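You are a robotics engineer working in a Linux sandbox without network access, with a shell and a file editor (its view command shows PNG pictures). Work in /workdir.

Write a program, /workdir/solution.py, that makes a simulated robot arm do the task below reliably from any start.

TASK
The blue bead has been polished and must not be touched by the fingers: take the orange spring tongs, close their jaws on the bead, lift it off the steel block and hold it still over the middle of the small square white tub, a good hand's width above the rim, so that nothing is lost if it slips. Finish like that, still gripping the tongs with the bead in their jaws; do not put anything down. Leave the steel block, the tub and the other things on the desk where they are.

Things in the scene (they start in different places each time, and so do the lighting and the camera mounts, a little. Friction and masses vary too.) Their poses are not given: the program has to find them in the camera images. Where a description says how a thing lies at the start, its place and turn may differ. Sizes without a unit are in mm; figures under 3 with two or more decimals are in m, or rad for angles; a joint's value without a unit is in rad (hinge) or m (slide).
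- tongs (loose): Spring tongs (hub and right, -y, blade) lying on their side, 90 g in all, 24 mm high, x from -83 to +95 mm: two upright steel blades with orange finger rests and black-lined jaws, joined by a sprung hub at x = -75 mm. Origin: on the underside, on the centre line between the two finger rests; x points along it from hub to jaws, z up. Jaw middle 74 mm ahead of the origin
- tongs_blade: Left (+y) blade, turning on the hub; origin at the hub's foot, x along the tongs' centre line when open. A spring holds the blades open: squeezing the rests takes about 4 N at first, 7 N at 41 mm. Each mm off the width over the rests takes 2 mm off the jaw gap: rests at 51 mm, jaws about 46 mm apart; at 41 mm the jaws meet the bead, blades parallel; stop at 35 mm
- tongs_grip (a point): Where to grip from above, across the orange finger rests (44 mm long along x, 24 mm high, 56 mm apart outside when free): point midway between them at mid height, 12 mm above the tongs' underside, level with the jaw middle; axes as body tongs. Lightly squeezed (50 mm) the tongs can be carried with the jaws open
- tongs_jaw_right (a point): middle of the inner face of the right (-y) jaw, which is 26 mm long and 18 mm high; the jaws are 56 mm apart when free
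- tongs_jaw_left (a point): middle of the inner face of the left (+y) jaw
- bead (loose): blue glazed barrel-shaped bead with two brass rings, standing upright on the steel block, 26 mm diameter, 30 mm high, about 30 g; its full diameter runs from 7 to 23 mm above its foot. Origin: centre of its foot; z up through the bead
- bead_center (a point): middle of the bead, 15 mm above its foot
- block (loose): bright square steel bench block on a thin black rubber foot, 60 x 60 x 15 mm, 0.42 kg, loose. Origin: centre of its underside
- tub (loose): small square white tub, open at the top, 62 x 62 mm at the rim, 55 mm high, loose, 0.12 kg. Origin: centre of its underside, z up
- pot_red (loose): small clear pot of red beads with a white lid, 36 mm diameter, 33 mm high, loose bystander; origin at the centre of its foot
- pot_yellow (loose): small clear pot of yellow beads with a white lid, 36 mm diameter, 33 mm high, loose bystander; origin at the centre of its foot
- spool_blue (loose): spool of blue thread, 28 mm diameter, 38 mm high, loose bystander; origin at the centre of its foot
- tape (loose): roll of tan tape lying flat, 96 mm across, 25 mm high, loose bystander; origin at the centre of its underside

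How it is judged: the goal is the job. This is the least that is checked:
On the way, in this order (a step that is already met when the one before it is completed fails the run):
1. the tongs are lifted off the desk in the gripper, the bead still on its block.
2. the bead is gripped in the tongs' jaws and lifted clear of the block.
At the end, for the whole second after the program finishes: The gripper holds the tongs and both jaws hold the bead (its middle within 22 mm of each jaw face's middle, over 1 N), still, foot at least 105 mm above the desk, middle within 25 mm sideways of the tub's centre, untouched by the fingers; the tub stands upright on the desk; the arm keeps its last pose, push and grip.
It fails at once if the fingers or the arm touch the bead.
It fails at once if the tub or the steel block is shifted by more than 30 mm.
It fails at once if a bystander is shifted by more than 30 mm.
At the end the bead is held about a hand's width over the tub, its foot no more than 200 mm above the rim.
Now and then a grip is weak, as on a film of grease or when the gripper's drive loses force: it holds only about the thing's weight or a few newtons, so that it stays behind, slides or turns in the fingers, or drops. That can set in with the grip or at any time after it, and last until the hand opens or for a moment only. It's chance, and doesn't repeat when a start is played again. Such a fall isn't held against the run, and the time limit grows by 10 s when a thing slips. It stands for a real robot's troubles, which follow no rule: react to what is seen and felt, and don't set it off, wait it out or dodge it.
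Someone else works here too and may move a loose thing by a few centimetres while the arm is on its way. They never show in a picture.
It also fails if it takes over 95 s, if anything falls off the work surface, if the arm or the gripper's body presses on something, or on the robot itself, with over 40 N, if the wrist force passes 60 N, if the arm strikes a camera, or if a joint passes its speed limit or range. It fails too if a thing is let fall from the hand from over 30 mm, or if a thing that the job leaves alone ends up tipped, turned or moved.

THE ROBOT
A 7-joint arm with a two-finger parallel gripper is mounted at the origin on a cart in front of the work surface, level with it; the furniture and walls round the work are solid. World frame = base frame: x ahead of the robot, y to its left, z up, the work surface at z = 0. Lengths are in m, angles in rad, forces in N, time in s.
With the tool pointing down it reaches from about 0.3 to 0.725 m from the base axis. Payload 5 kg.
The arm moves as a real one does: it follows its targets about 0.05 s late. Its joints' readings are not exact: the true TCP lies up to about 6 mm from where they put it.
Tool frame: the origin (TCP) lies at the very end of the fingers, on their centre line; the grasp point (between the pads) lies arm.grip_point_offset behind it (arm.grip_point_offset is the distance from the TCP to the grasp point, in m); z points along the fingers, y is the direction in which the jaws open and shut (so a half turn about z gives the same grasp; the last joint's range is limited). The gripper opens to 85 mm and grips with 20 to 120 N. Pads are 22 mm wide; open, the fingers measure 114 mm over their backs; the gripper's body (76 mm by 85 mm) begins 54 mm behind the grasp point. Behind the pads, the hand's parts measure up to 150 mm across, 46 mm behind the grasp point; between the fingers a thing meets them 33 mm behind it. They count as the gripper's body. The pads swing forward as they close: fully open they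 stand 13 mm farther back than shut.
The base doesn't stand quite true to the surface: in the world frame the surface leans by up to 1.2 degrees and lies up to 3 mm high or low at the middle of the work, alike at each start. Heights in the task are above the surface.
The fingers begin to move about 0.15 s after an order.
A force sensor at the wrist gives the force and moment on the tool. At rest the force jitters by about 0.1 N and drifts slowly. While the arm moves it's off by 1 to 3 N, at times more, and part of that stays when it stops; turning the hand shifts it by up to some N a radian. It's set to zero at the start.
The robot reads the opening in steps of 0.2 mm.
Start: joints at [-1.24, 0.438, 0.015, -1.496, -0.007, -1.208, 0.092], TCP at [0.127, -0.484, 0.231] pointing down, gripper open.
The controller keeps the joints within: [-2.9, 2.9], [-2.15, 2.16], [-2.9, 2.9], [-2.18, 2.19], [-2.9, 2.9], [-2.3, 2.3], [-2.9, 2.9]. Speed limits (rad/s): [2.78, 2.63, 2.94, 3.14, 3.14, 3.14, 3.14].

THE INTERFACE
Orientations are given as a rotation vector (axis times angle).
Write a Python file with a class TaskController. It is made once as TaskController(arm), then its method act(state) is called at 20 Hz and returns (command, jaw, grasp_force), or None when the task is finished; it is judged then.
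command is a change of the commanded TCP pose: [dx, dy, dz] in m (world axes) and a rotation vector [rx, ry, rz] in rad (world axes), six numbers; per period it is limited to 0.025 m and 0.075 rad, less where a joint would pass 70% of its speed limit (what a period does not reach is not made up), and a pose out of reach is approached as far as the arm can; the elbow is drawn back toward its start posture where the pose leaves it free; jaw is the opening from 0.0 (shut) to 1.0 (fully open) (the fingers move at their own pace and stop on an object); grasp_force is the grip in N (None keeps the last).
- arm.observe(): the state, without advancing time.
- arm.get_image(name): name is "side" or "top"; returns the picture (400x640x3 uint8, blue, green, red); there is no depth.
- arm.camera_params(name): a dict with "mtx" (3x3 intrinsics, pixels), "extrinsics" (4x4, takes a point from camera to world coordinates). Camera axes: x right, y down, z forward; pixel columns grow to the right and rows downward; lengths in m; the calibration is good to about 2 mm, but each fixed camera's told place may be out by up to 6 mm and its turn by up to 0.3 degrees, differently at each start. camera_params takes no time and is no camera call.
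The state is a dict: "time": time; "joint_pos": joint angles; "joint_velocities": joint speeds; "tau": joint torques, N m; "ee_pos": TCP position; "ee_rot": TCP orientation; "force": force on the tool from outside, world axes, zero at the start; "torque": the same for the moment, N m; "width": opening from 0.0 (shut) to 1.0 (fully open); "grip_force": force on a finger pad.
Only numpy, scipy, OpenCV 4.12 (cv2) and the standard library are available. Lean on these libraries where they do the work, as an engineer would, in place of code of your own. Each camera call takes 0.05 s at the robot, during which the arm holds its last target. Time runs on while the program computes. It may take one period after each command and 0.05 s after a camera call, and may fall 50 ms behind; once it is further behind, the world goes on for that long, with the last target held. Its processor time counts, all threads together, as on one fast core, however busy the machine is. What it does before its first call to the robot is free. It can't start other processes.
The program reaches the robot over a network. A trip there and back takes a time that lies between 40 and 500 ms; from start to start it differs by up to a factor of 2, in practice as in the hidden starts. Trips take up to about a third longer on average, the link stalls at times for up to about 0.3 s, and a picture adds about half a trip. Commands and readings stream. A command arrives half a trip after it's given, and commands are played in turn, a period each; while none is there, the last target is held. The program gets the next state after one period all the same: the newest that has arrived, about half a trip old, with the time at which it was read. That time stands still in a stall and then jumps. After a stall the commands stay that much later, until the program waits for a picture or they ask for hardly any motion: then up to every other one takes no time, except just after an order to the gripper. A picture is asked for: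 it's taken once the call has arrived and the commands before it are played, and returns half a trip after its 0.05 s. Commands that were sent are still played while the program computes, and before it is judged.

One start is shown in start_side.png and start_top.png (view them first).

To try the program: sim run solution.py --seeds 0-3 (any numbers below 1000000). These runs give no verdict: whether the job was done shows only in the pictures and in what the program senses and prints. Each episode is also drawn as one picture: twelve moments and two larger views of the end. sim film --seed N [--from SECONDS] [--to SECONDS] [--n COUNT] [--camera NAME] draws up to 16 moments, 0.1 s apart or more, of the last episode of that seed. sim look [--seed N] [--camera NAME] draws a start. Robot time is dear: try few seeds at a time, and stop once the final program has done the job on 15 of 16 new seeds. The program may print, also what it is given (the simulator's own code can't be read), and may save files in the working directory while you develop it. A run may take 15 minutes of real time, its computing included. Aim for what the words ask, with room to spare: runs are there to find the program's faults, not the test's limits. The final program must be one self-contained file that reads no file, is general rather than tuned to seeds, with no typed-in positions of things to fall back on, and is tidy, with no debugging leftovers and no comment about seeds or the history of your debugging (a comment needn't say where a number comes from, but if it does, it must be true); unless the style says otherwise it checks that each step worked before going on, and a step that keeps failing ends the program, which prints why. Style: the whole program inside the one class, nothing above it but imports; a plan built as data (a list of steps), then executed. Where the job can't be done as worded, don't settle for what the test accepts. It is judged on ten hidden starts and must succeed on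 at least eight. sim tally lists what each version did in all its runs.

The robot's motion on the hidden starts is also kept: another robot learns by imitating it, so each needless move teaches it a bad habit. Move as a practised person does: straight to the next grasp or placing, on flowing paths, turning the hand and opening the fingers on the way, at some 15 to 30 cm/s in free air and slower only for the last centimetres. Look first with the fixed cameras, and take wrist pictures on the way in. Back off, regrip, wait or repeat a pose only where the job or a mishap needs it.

View /workdir/start_side.png

View /workdir/start_top.png

```bash
cd /workdir; ls -la; sim --help; sim run --help; sim look --help; sim film --help; nproc; python3 -V
```

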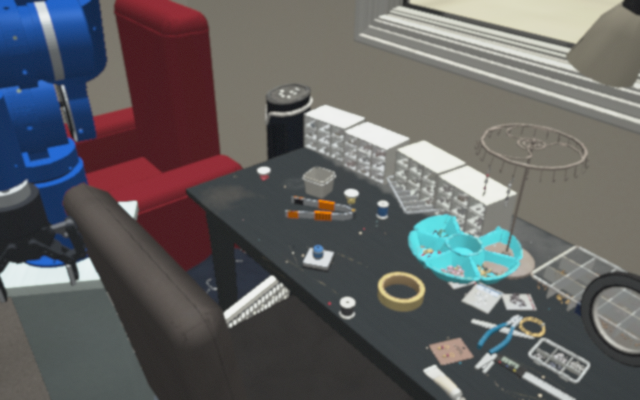

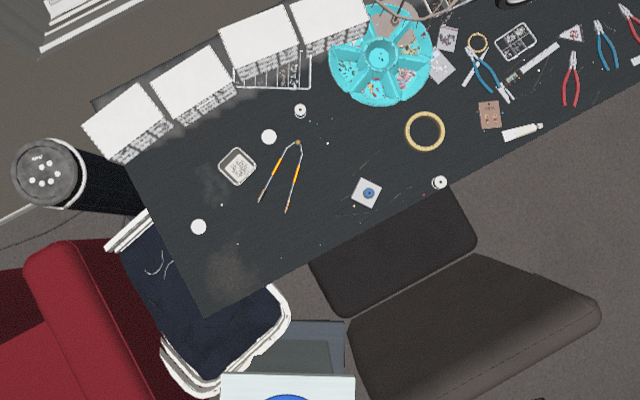

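```text
total 788
drwxr-xr-x  3 agent agent   4096 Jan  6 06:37 .
drwxr-xr-x 23 root  root    4096 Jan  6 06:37 ..
drwxr-xr-x  2 agent agent   4096 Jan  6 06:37 pics
-rw-r--r--  1 agent agent 335976 Jan  1  1970 start_side.png
-rw-r--r--  1 agent agent 451082 Jan  1  1970 start_top.png
usage: sim [-h] {run,look,film,tally} ...

positional arguments:
  {run,look,film,tally}

options:
  -h, --help            show this help message and exit
usage: sim run [-h] [--seeds SEEDS] [--film] program

positional arguments:
  program

options:
  -h, --help     show this help message and exit
  --seeds SEEDS
  --film
usage: sim look [-h] [--seed SEED] [--camera CAMERA]

options:
  -h, --help       show this help message and exit
  --seed SEED
  --camera CAMERA
usage: sim film [-h] [--seed SEED] [--from START] [--to STOP] [--n N]
                [--camera CAMERA]

options:
  -h, --help       show this help message and exit
  --seed SEED
  --from START
  --to STOP
  --n N
  --camera CAMERA
4
Python 3.13.15
```

```bash
cd /workdir; mkdir -p data; cat > probe.py <<'E'
import numpy as np, cv2, pickle, time, os
class TaskController:
    def __init__(s, arm):
        s.arm=arm; s.n=0
    def act(s, st):
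        a=s.arm
        print(st, a.grip_point_offset, [x for x in dir(a) if not x.startswith('_')])
        d={}
        for c in ('top','side','top','side'):
            d.setdefault(c,[]).append(a.get_image(c)); d[c+'p']=a.camera_params(c); print(a.observe()['time'])
        print(d['topp'],d['sidep'])
        k=len(os.listdir('/workdir/data'))
        pickle.dump(d,open(f'/workdir/data/p{k}_{os.getpid()}.pkl','wb'))
        return None
E
sim run probe.py --seeds 0-1; ls data pics; sim look --seed 2; sim look --seed 2 --camera top; ls pics
```

```text
seed 0: ran (3.24 s)
  peaks (forces smoothed over 0.04 s; joint_speed as a share of its limit): {'wrist_N': 0.02, 'joint_speed': 0.0}
  printed:
    {'time': 0.0, 'joint_pos': array([-1.23974046,  0.43811993,  0.01512961, -1.49680266, -0.00671789,
           -1.2080732 ,  0.09175334]), 'joint_velocities': array([-0.00220613, -0.00087633, -0.00192929,  0.0001884 ,  0.0010566 ,
            0.00310649,  0.00022114]), 'tau': array([ 7.30822860e-01, -5.21618876e+01, -3.12639960e+00,  1.89629694e+01,
           -1.08029129e+00, -3.57942661e-03,  1.40100378e-02]), 'ee_pos': array([ 0.12645204, -0.48333814,  0.23078425]), 'ee_rot': array([-2.48603316e+00,  1.91935936e+00,  1.67233138e-03]), 'force': array([0., 0., 0.]), 'torque': array([-0.00373422, -0.00241543, -0.00561686]), 'grip_force': 0.0, 'width': 1.0011475409836064} 0.0187 ['PlanningError', 'camera_params', 'get_image', 'grip_point_offset', 'observe']
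    0.3417
    0.8333
    1.3167
    1.8
    {'mtx': array([[562.18185466,   0.        , 310.28074001],
           [  0.        , 562.18185466, 189.04977183],
           [  0.        ,   0.        ,   1.        ]]), 'extrinsics': array([[ 0.00274457, -0.99842794,  0.0559831 ,  0.54419176],
           [-0.99995752, -0.00323279, -0.00863212,  0.00415484],
           [ 0.00879953, -0.05595703, -0.9983944 ,  1.36149931],
           [ 0.        ,  0.        ,  0.        ,  1.        ]])} {'mtx': array([[549.66299112,   0.        , 310.07531379],
           [  0.        , 549.66299112, 209.90608763],
           [  0.        ,   0.        ,   1.        ]]), 'extrinsics': array([[ 0.98138708, -0.12683419,  0.144196  ,  0.41059245],
           [-0.18966017, -0.52228569,  0.83141246, -1.1203416 ],
           [-0.03014002, -0.84328568, -0.53661982,  0.75238818],
           [ 0.        ,  0.        ,  0.        ,  1.        ]])}
seed 1: ran (3.71 s)
  peaks (forces smoothed over 0.04 s; joint_speed as a share of its limit): {'wrist_N': 0.02, 'joint_speed': 0.0}
  printed:
    {'time': 0.0, 'joint_pos': array([-1.2397063 ,  0.43815123,  0.01508198, -1.49683666, -0.00670824,
           -1.20798285,  0.09168583]), 'joint_velocities': array([-1.88057050e-03, -4.95342159e-05,  2.31820533e-03,  2.11437322e-03,
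            1.33605445e-03,  1.41660466e-03,  8.58961688e-04]), 'tau': array([ 7.32872166e-01, -5.21466388e+01, -3.11906896e+00,  1.89811214e+01,
           -1.06670787e+00,  2.27717403e-03,  1.37712829e-02]), 'ee_pos': array([ 0.12645192, -0.4833467 ,  0.23076003]), 'ee_rot': array([-2.48610379e+00,  1.91930418e+00,  1.64845968e-03]), 'force': array([0., 0., 0.]), 'torque': array([ 0.00554278, -0.01268162,  0.00375199]), 'grip_force': 0.0, 'width': 1.0011475409836064} 0.0187 ['PlanningError', 'camera_params', 'get_image', 'grip_point_offset', 'observe']
    0.4167
    1.025
    1.625
    2.225
    {'mtx': array([[562.18185466,   0.        , 310.28074001],
           [  0.        , 562.18185466, 189.04977183],
           [  0.        ,   0.        ,   1.        ]]), 'extrinsics': array([[-0.01919431, -0.99932261,  0.03139893,  0.5439164 ],
           [-0.99972853,  0.01876831, -0.01380632, -0.0065681 ],
           [ 0.01320766, -0.03165541, -0.99941157,  1.3570964 ],
           [ 0.        ,  0.        ,  0.        ,  1.        ]])} {'mtx': array([[549.66299112,   0.        , 310.07531379],
           [  0.        , 549.66299112, 209.90608763],
           [  0.        ,   0.        ,   1.        ]]), 'extrinsics': array([[ 0.98497249, -0.11275919,  0.13082261,  0.42844274],
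           [-0.1715981 , -0.553059  ,  0.81527899, -1.11518198],
           [-0.01957758, -0.82547629, -0.56409717,  0.77534811],
           [ 0.        ,  0.        ,  0.        ,  1.        ]])}
2 run
data:
p0_862.pkl
p1_863.pkl

pics:
picture: /workdir/pics/look_1.png
picture: /workdir/pics/look_2.png
look_1.png
look_2.png
```

```bash
cd /workdir; for s in 3 4 5 6 7 8; do sim look --seed $s --camera top; sim look --seed $s --camera side; done; python3 -c "
import cv2,glob
for f in sorted(glob.glob('pics/*')): print(f,cv2.imread(f).shape)"; sim tally
```

View /workdir/pics/look_1.png

```text
picture: /workdir/pics/look_3.png
picture: /workdir/pics/look_4.png
picture: /workdir/pics/look_5.png
picture: /workdir/pics/look_6.png
picture: /workdir/pics/look_7.png
picture: /workdir/pics/look_8.png
picture: /workdir/pics/look_9.png
picture: /workdir/pics/look_10.png
picture: /workdir/pics/look_11.png
picture: /workdir/pics/look_12.png
picture: /workdir/pics/look_13.png
picture: /workdir/pics/look_14.png
pics/look_1.png (400, 640, 3)
pics/look_10.png (400, 640, 3)
pics/look_11.png (400, 640, 3)
pics/look_12.png (400, 640, 3)
pics/look_13.png (400, 640, 3)
pics/look_14.png (400, 640, 3)
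pics/look_2.png (400, 640, 3)
pics/look_3.png (400, 640, 3)
pics/look_4.png (400, 640, 3)
pics/look_5.png (400, 640, 3)
pics/look_6.png (400, 640, 3)
pics/look_7.png (400, 640, 3)
pics/look_8.png (400, 640, 3)
pics/look_9.png (400, 640, 3)
version 1, probe.py: 2 runs, on seeds 0-1; peak wrist force 0 N, highest fall 0 mm, largest shift of a thing to be left alone 0 mm
The program as it stands hasn't run.
```

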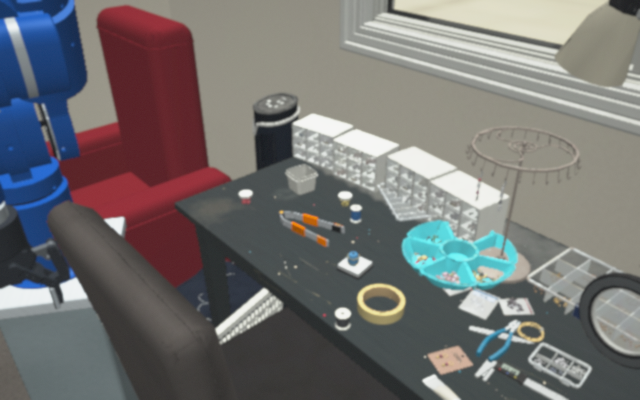

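```bash
cd /workdir; python3 -c "
import cv2,numpy as np
t=[cv2.resize(cv2.imread(f'pics/look_{i}.png')[60:300,160:480],None,fx=2,fy=2,interpolation=cv2.INTER_CUBIC) for i in (3,5,7,9,11,13)]
cv2.imwrite('m1.png',np.vstack([np.hstack(t[:3]),np.hstack(t[3:])]))
t=[cv2.resize(cv2.imread(f'pics/look_{i}.png')[120:360,160:480],None,fx=2,fy=2,interpolation=cv2.INTER_CUBIC) for i in (4,6,8,10,12,14)]
cv2.imwrite('m2.png',np.vstack([np.hstack(t[:3]),np.hstack(t[3:])]))
"
```

View /workdir/m1.png

View /workdir/m2.png

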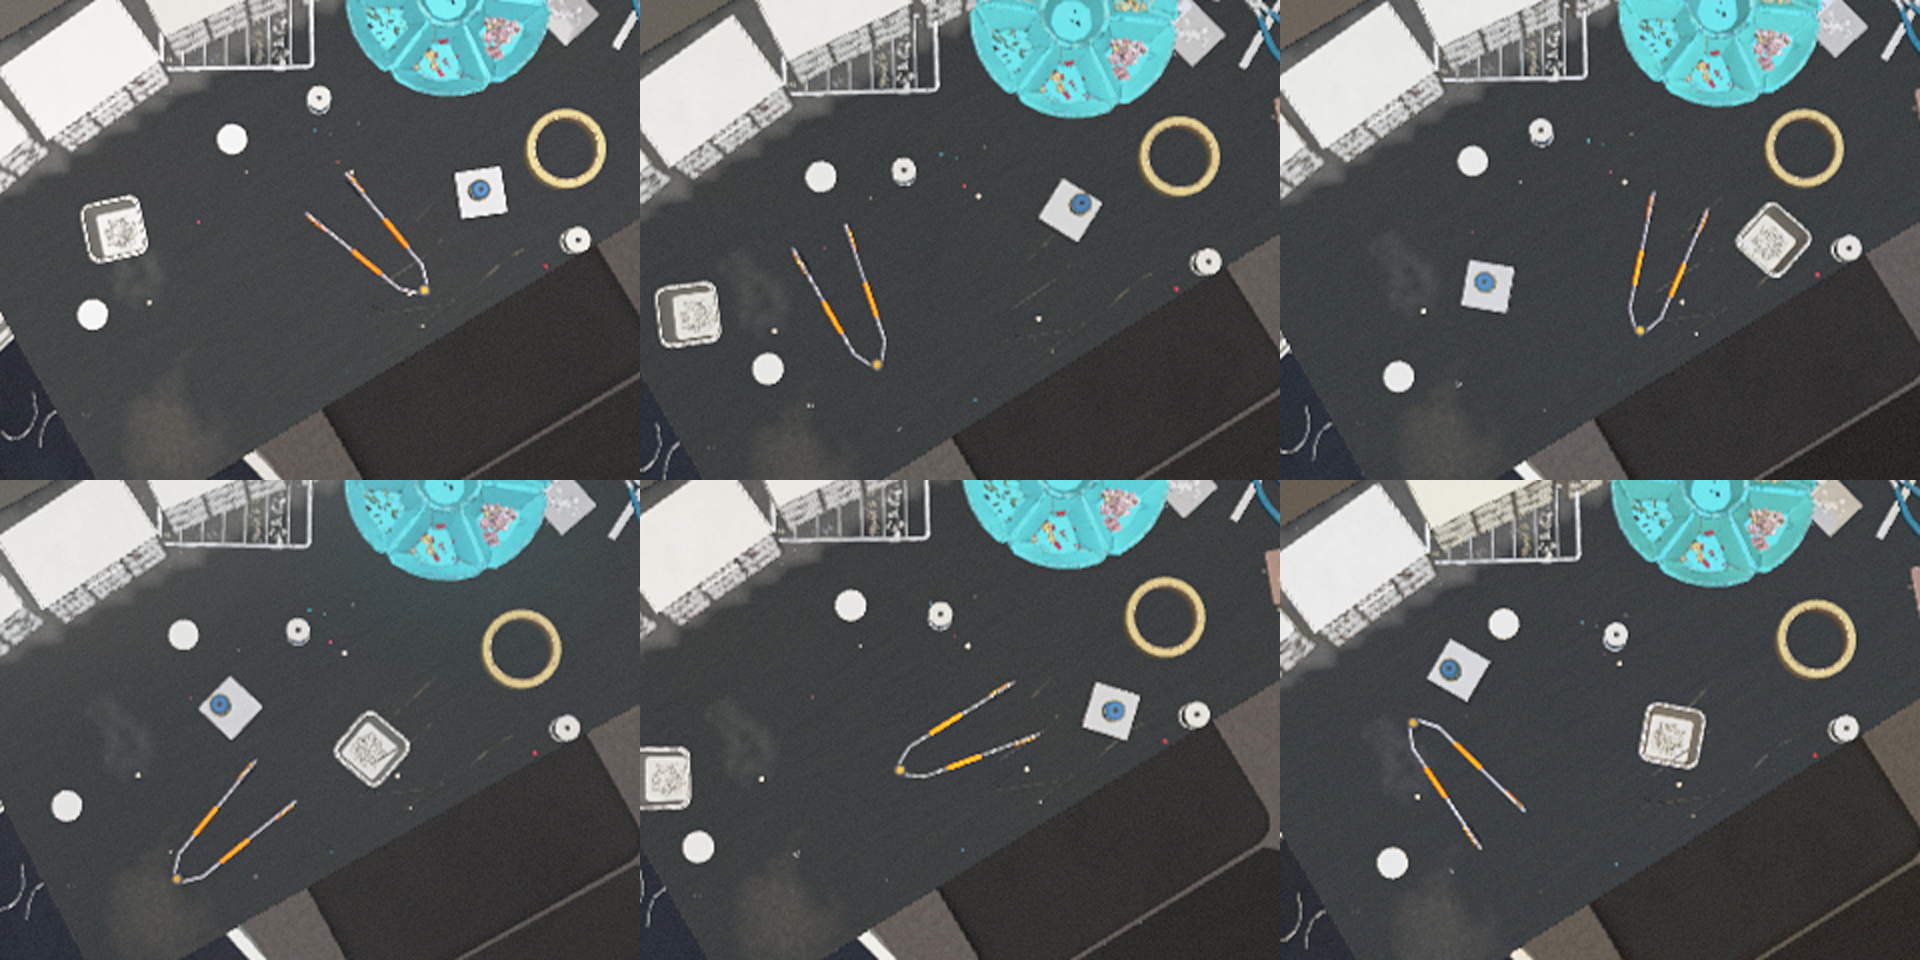

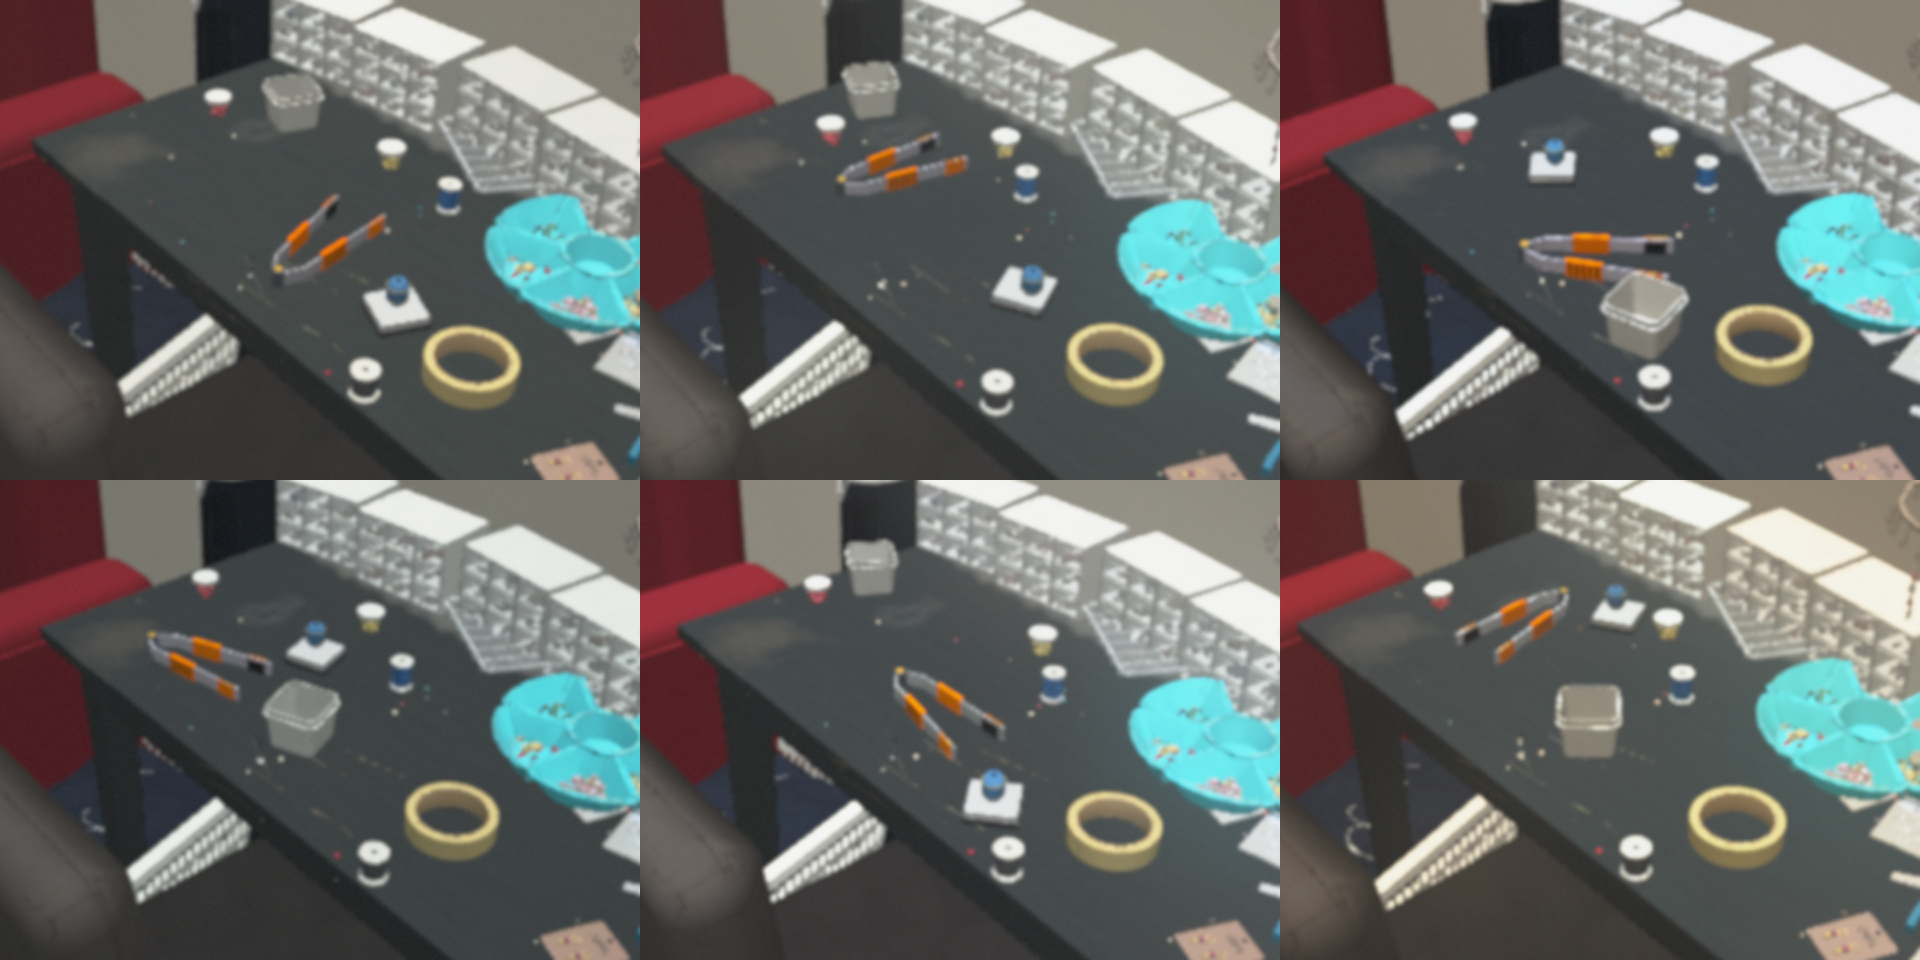

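```bash
cd /workdir; cat > util.py <<'E'
import numpy as np, cv2, pickle, glob
def proj(p,P):
    E=p['extrinsics'];K=p['mtx'];c=(np.asarray(P,float)-E[:3,3])@E[:3,:3]
    return c[...,:2]/c[...,2:]*K[0,0]+K[:2,2]
def ray(p,uv):
    E=p['extrinsics'];K=p['mtx'];return E[:3,3],E[:3,:3]@np.r_[(np.array(uv)-K[:2,2])/K[0,0],1]
def back(p,uv,z):
    o,d=ray(p,uv);return o+d*(z-o[2])/d[2]
def tri(p1,u1,p2,u2):
    o1,d1=ray(p1,u1);o2,d2=ray(p2,u2);t=np.linalg.lstsq(np.c_[d1,-d2],o2-o1,rcond=None)[0]
    a,b=o1+t[0]*d1,o2+t[1]*d2;return (a+b)/2,np.linalg.norm(a-b)
E
python3 -c "
from util import *
d=pickle.load(open(glob.glob('data/p0*')[0],'rb'))
out=[]
for c in ('top','side'):
    im=cv2.resize(d[c][0],None,fx=2,fy=2,interpolation=cv2.INTER_CUBIC)
    for x in np.arange(0,1.01,.1):
      for y in np.arange(-.6,.61,.1):
        u=proj(d[c+'p'],[x,y,0])*2+.5
        cv2.circle(im,tuple(int(v) for v in u),2,(0,255,0),-1)
        if round(x*10)%2==0 and round(y*10)%2==0: cv2.putText(im,f'{x:.1f},{y:.1f}',tuple(int(v) for v in u),0,.4,(0,255,255))
    out.append(im)
cv2.imwrite('m1.png',np.vstack(out))
print(np.std(d['top'][0].astype(float)-d['top'][1])/1.41,np.std(d['side'][0].astype(float)-d['side'][1])/1.41)
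a=cv2.resize(d['top'][0][120:230,200:400],None,fx=8,fy=8,interpolation=cv2.INTER_NEAREST)
b=cv2.resize(d['side'][0][160:280,220:420],None,fx=8,fy=8,interpolation=cv2.INTER_NEAREST)
cv2.imwrite('m2.png',np.vstack([a,b]))
"
```

View /workdir/m1.png

View /workdir/m2.png

```text
2.3173248144682774 0.7187191184565042
```

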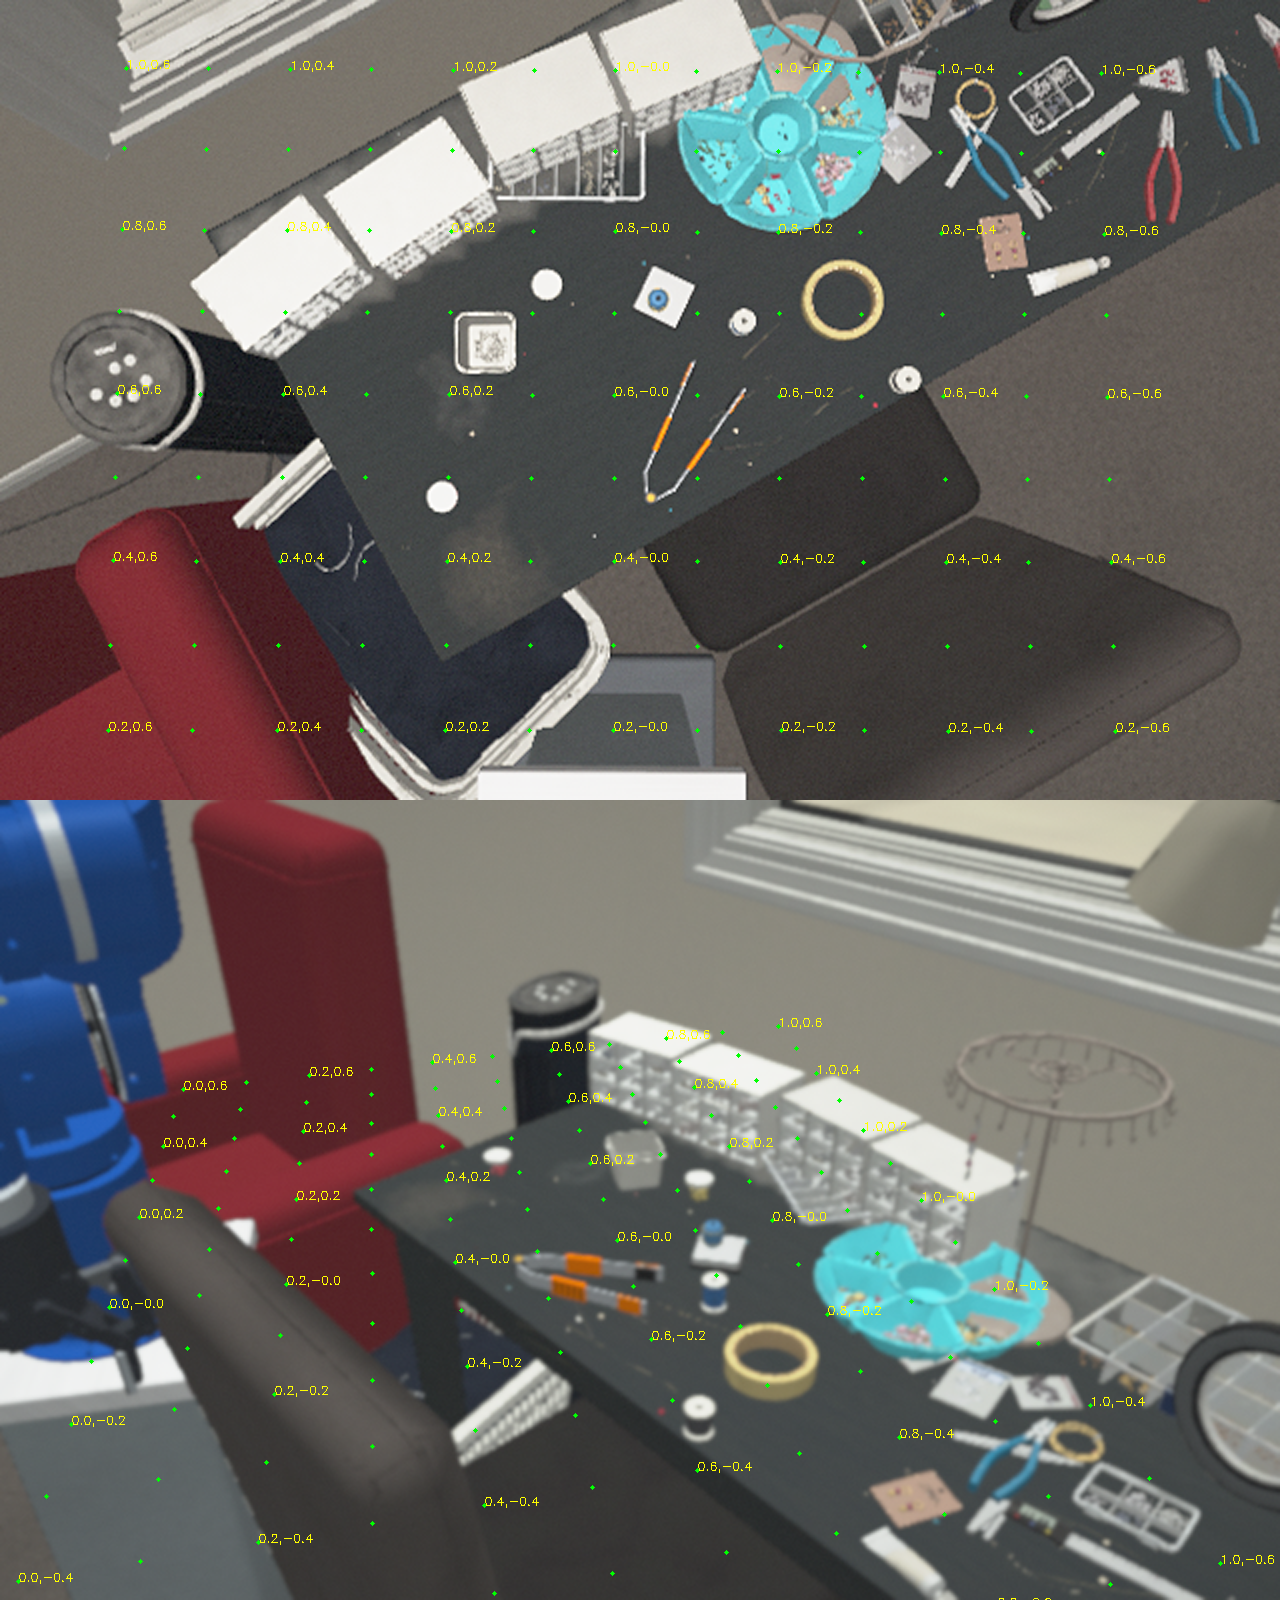

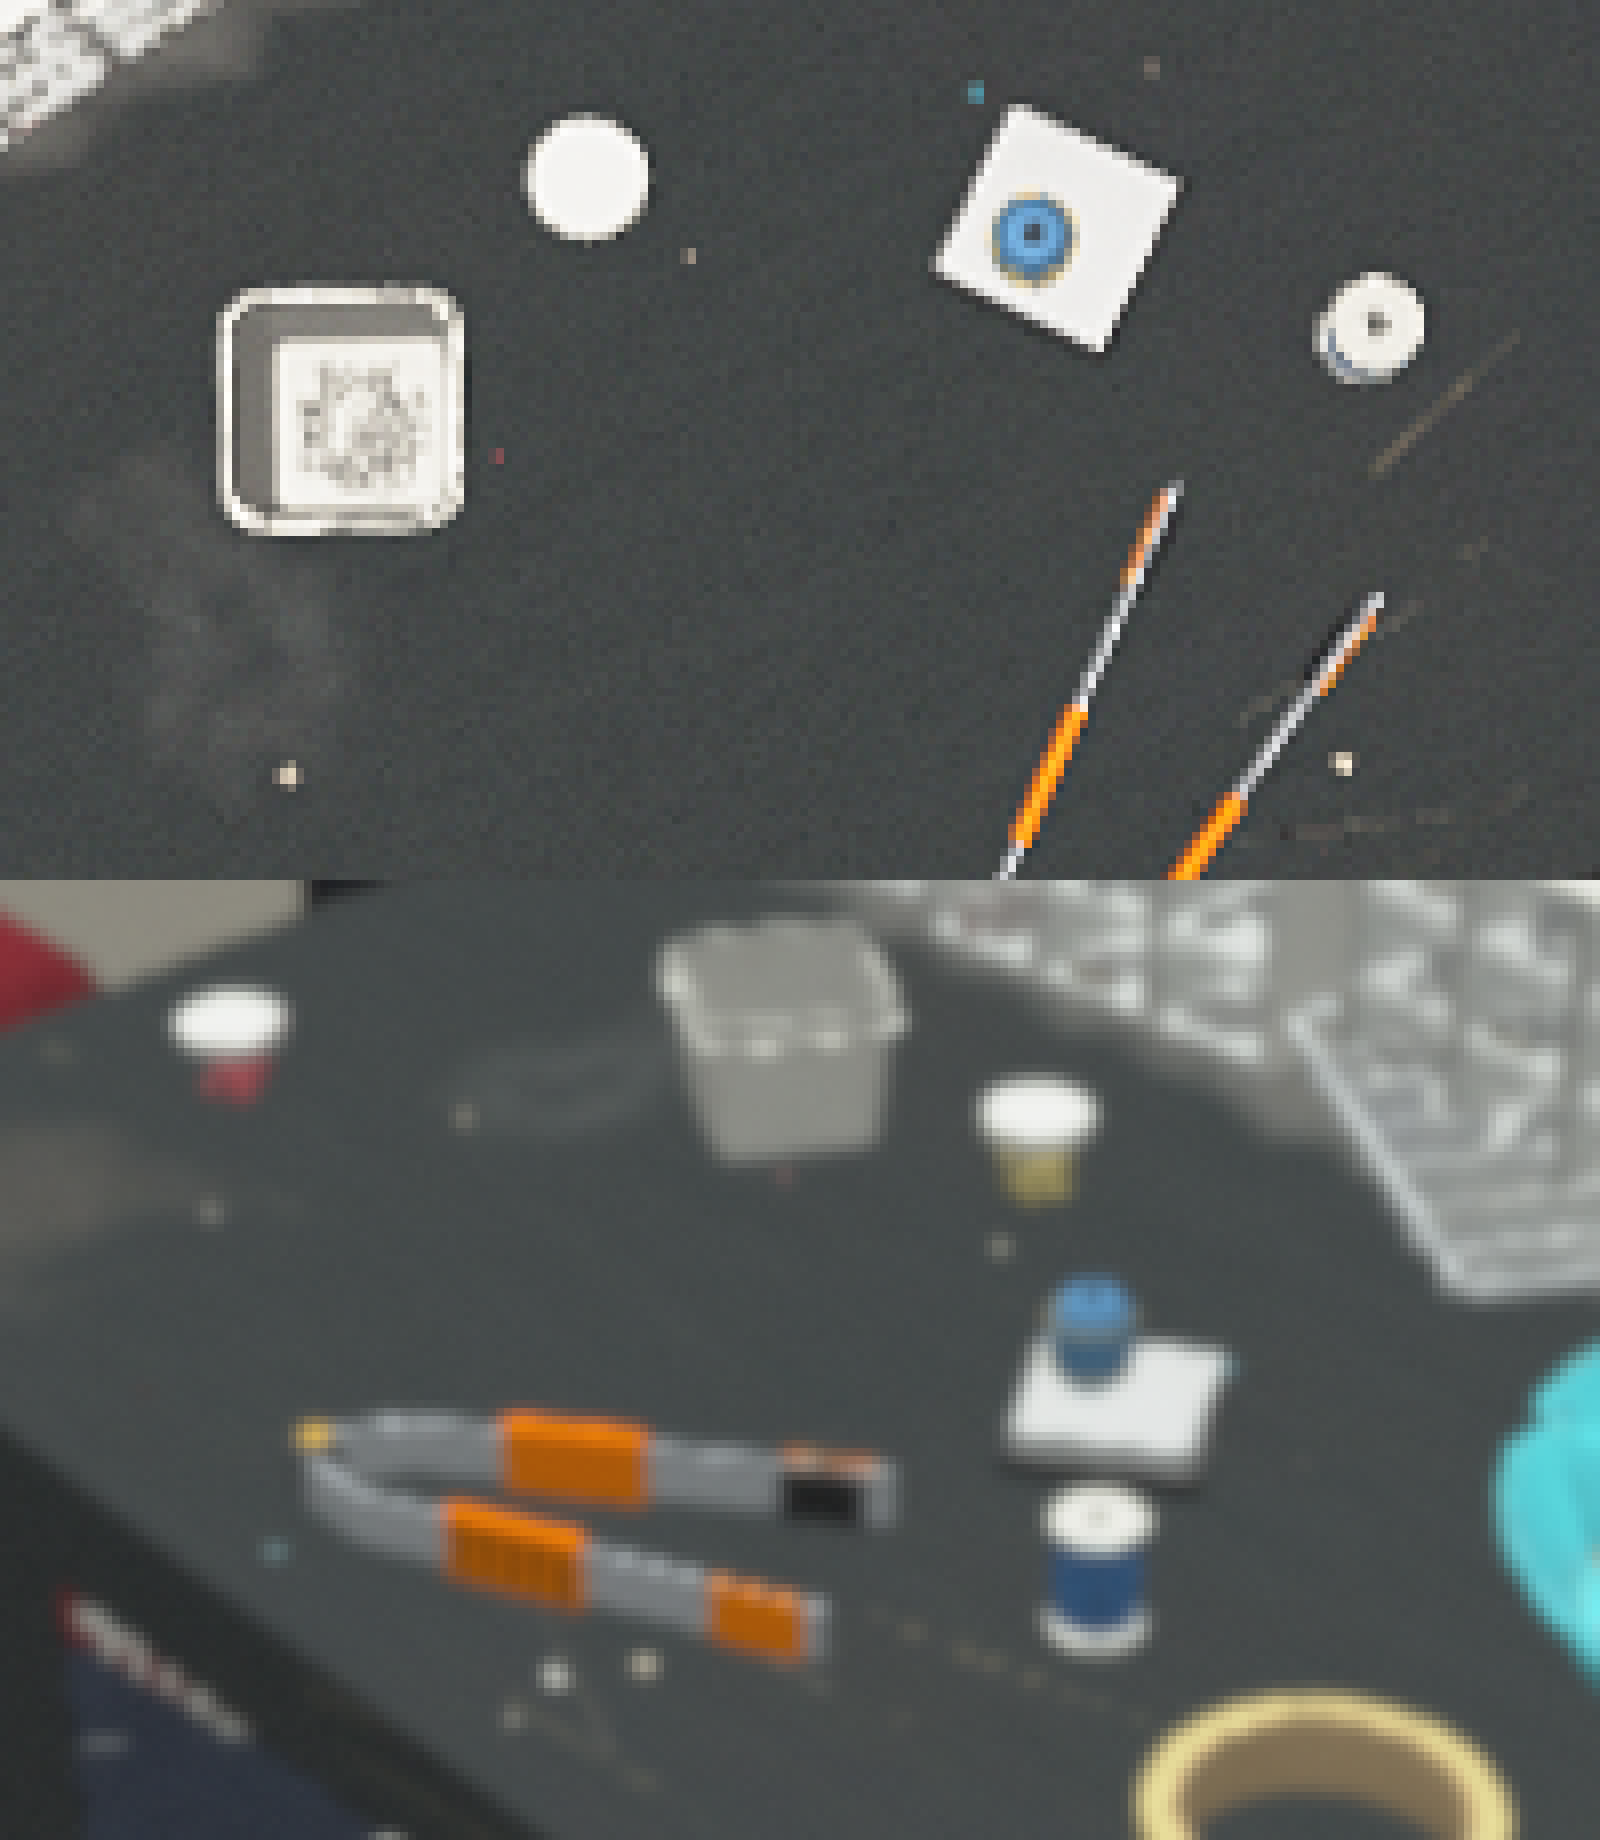

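```bash
cd /workdir; python3 -c "
from util import *
d=pickle.load(open(glob.glob('data/p0*')[0],'rb'));T,S=d['topp'],d['sidep']
h=lambda a,b:(a/2,b/2)
print('chair corner',tri(T,h(1225,645),S,h(410,660)))
for z in (.24,.28,.32):
  print(z,'side',[back(S,h(*u),z).round(3) for u in [(150,385),(110,410),(200,400),(440,630),(380,680)]])
  print(z,'top',[back(T,h(*u),z).round(3) for u in [(1240,640),(1230,670),(1000,795),(1200,610),(900,790)]])
print('drawer',tri(T,h(250,352),S,h(590,232)),tri(T,h(192,285),S,h(628,213)))
print('fan',tri(T,h(118,378),S,h(554,190)))
print('bead',tri(T,(200+1033/8-.5,120+232/8-.5),S,(220+1093/8-.5,160+(1297-880)/8-.5)))
print('hub',tri(T,h(650.5,497),S,(220+313/8-.5,160+(1435-880)/8-.5)))
"
```

```text
chair corner (array([ 0.35421482, -0.59600911,  0.25618389]), np.float64(0.014021487659927164))
0.24 side [array([ 0.131, -0.163,  0.24 ]), array([ 0.102, -0.201,  0.24 ]), array([ 0.181, -0.203,  0.24 ]), array([ 0.38 , -0.556,  0.24 ]), array([ 0.34 , -0.594,  0.24 ])]
0.24 top [array([ 0.349, -0.62 ,  0.24 ]), array([ 0.32 , -0.609,  0.24 ]), array([ 0.198, -0.379,  0.24 ]), array([ 0.379, -0.581,  0.24 ]), array([ 0.203, -0.281,  0.24 ])]
0.28 side [array([ 0.153, -0.237,  0.28 ]), array([ 0.126, -0.273,  0.28 ]), array([ 0.199, -0.274,  0.28 ]), array([ 0.383, -0.6  ,  0.28 ]), array([ 0.346, -0.635,  0.28 ])]
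0.28 top [array([ 0.356, -0.598,  0.28 ]), array([ 0.328, -0.587,  0.28 ]), array([ 0.211, -0.365,  0.28 ]), array([ 0.384, -0.56 ,  0.28 ]), array([ 0.215, -0.271,  0.28 ])]
0.32 side [array([ 0.174, -0.312,  0.32 ]), array([ 0.15 , -0.345,  0.32 ]), array([ 0.217, -0.346,  0.32 ]), array([ 0.385, -0.644,  0.32 ]), array([ 0.351, -0.676,  0.32 ])]
0.32 top [array([ 0.363, -0.576,  0.32 ]), array([ 0.336, -0.566,  0.32 ]), array([ 0.223, -0.352,  0.32 ]), array([ 0.39 , -0.539,  0.32 ]), array([ 0.228, -0.26 ,  0.32 ])]
drawer (array([0.64116324, 0.40733403, 0.10600079]), np.float64(0.002573269009350342)) (array([0.71475792, 0.47528194, 0.1023893 ]), np.float64(0.006426438575653056))
fan (array([0.60891172, 0.54520165, 0.12504165]), np.float64(0.005910114333226517))
bead (array([ 0.71124765, -0.04978124,  0.03978729]), np.float64(0.006556359808443049))
hub (array([ 0.4754524 , -0.04308459,  0.02251678]), np.float64(0.005401293386995344))
```

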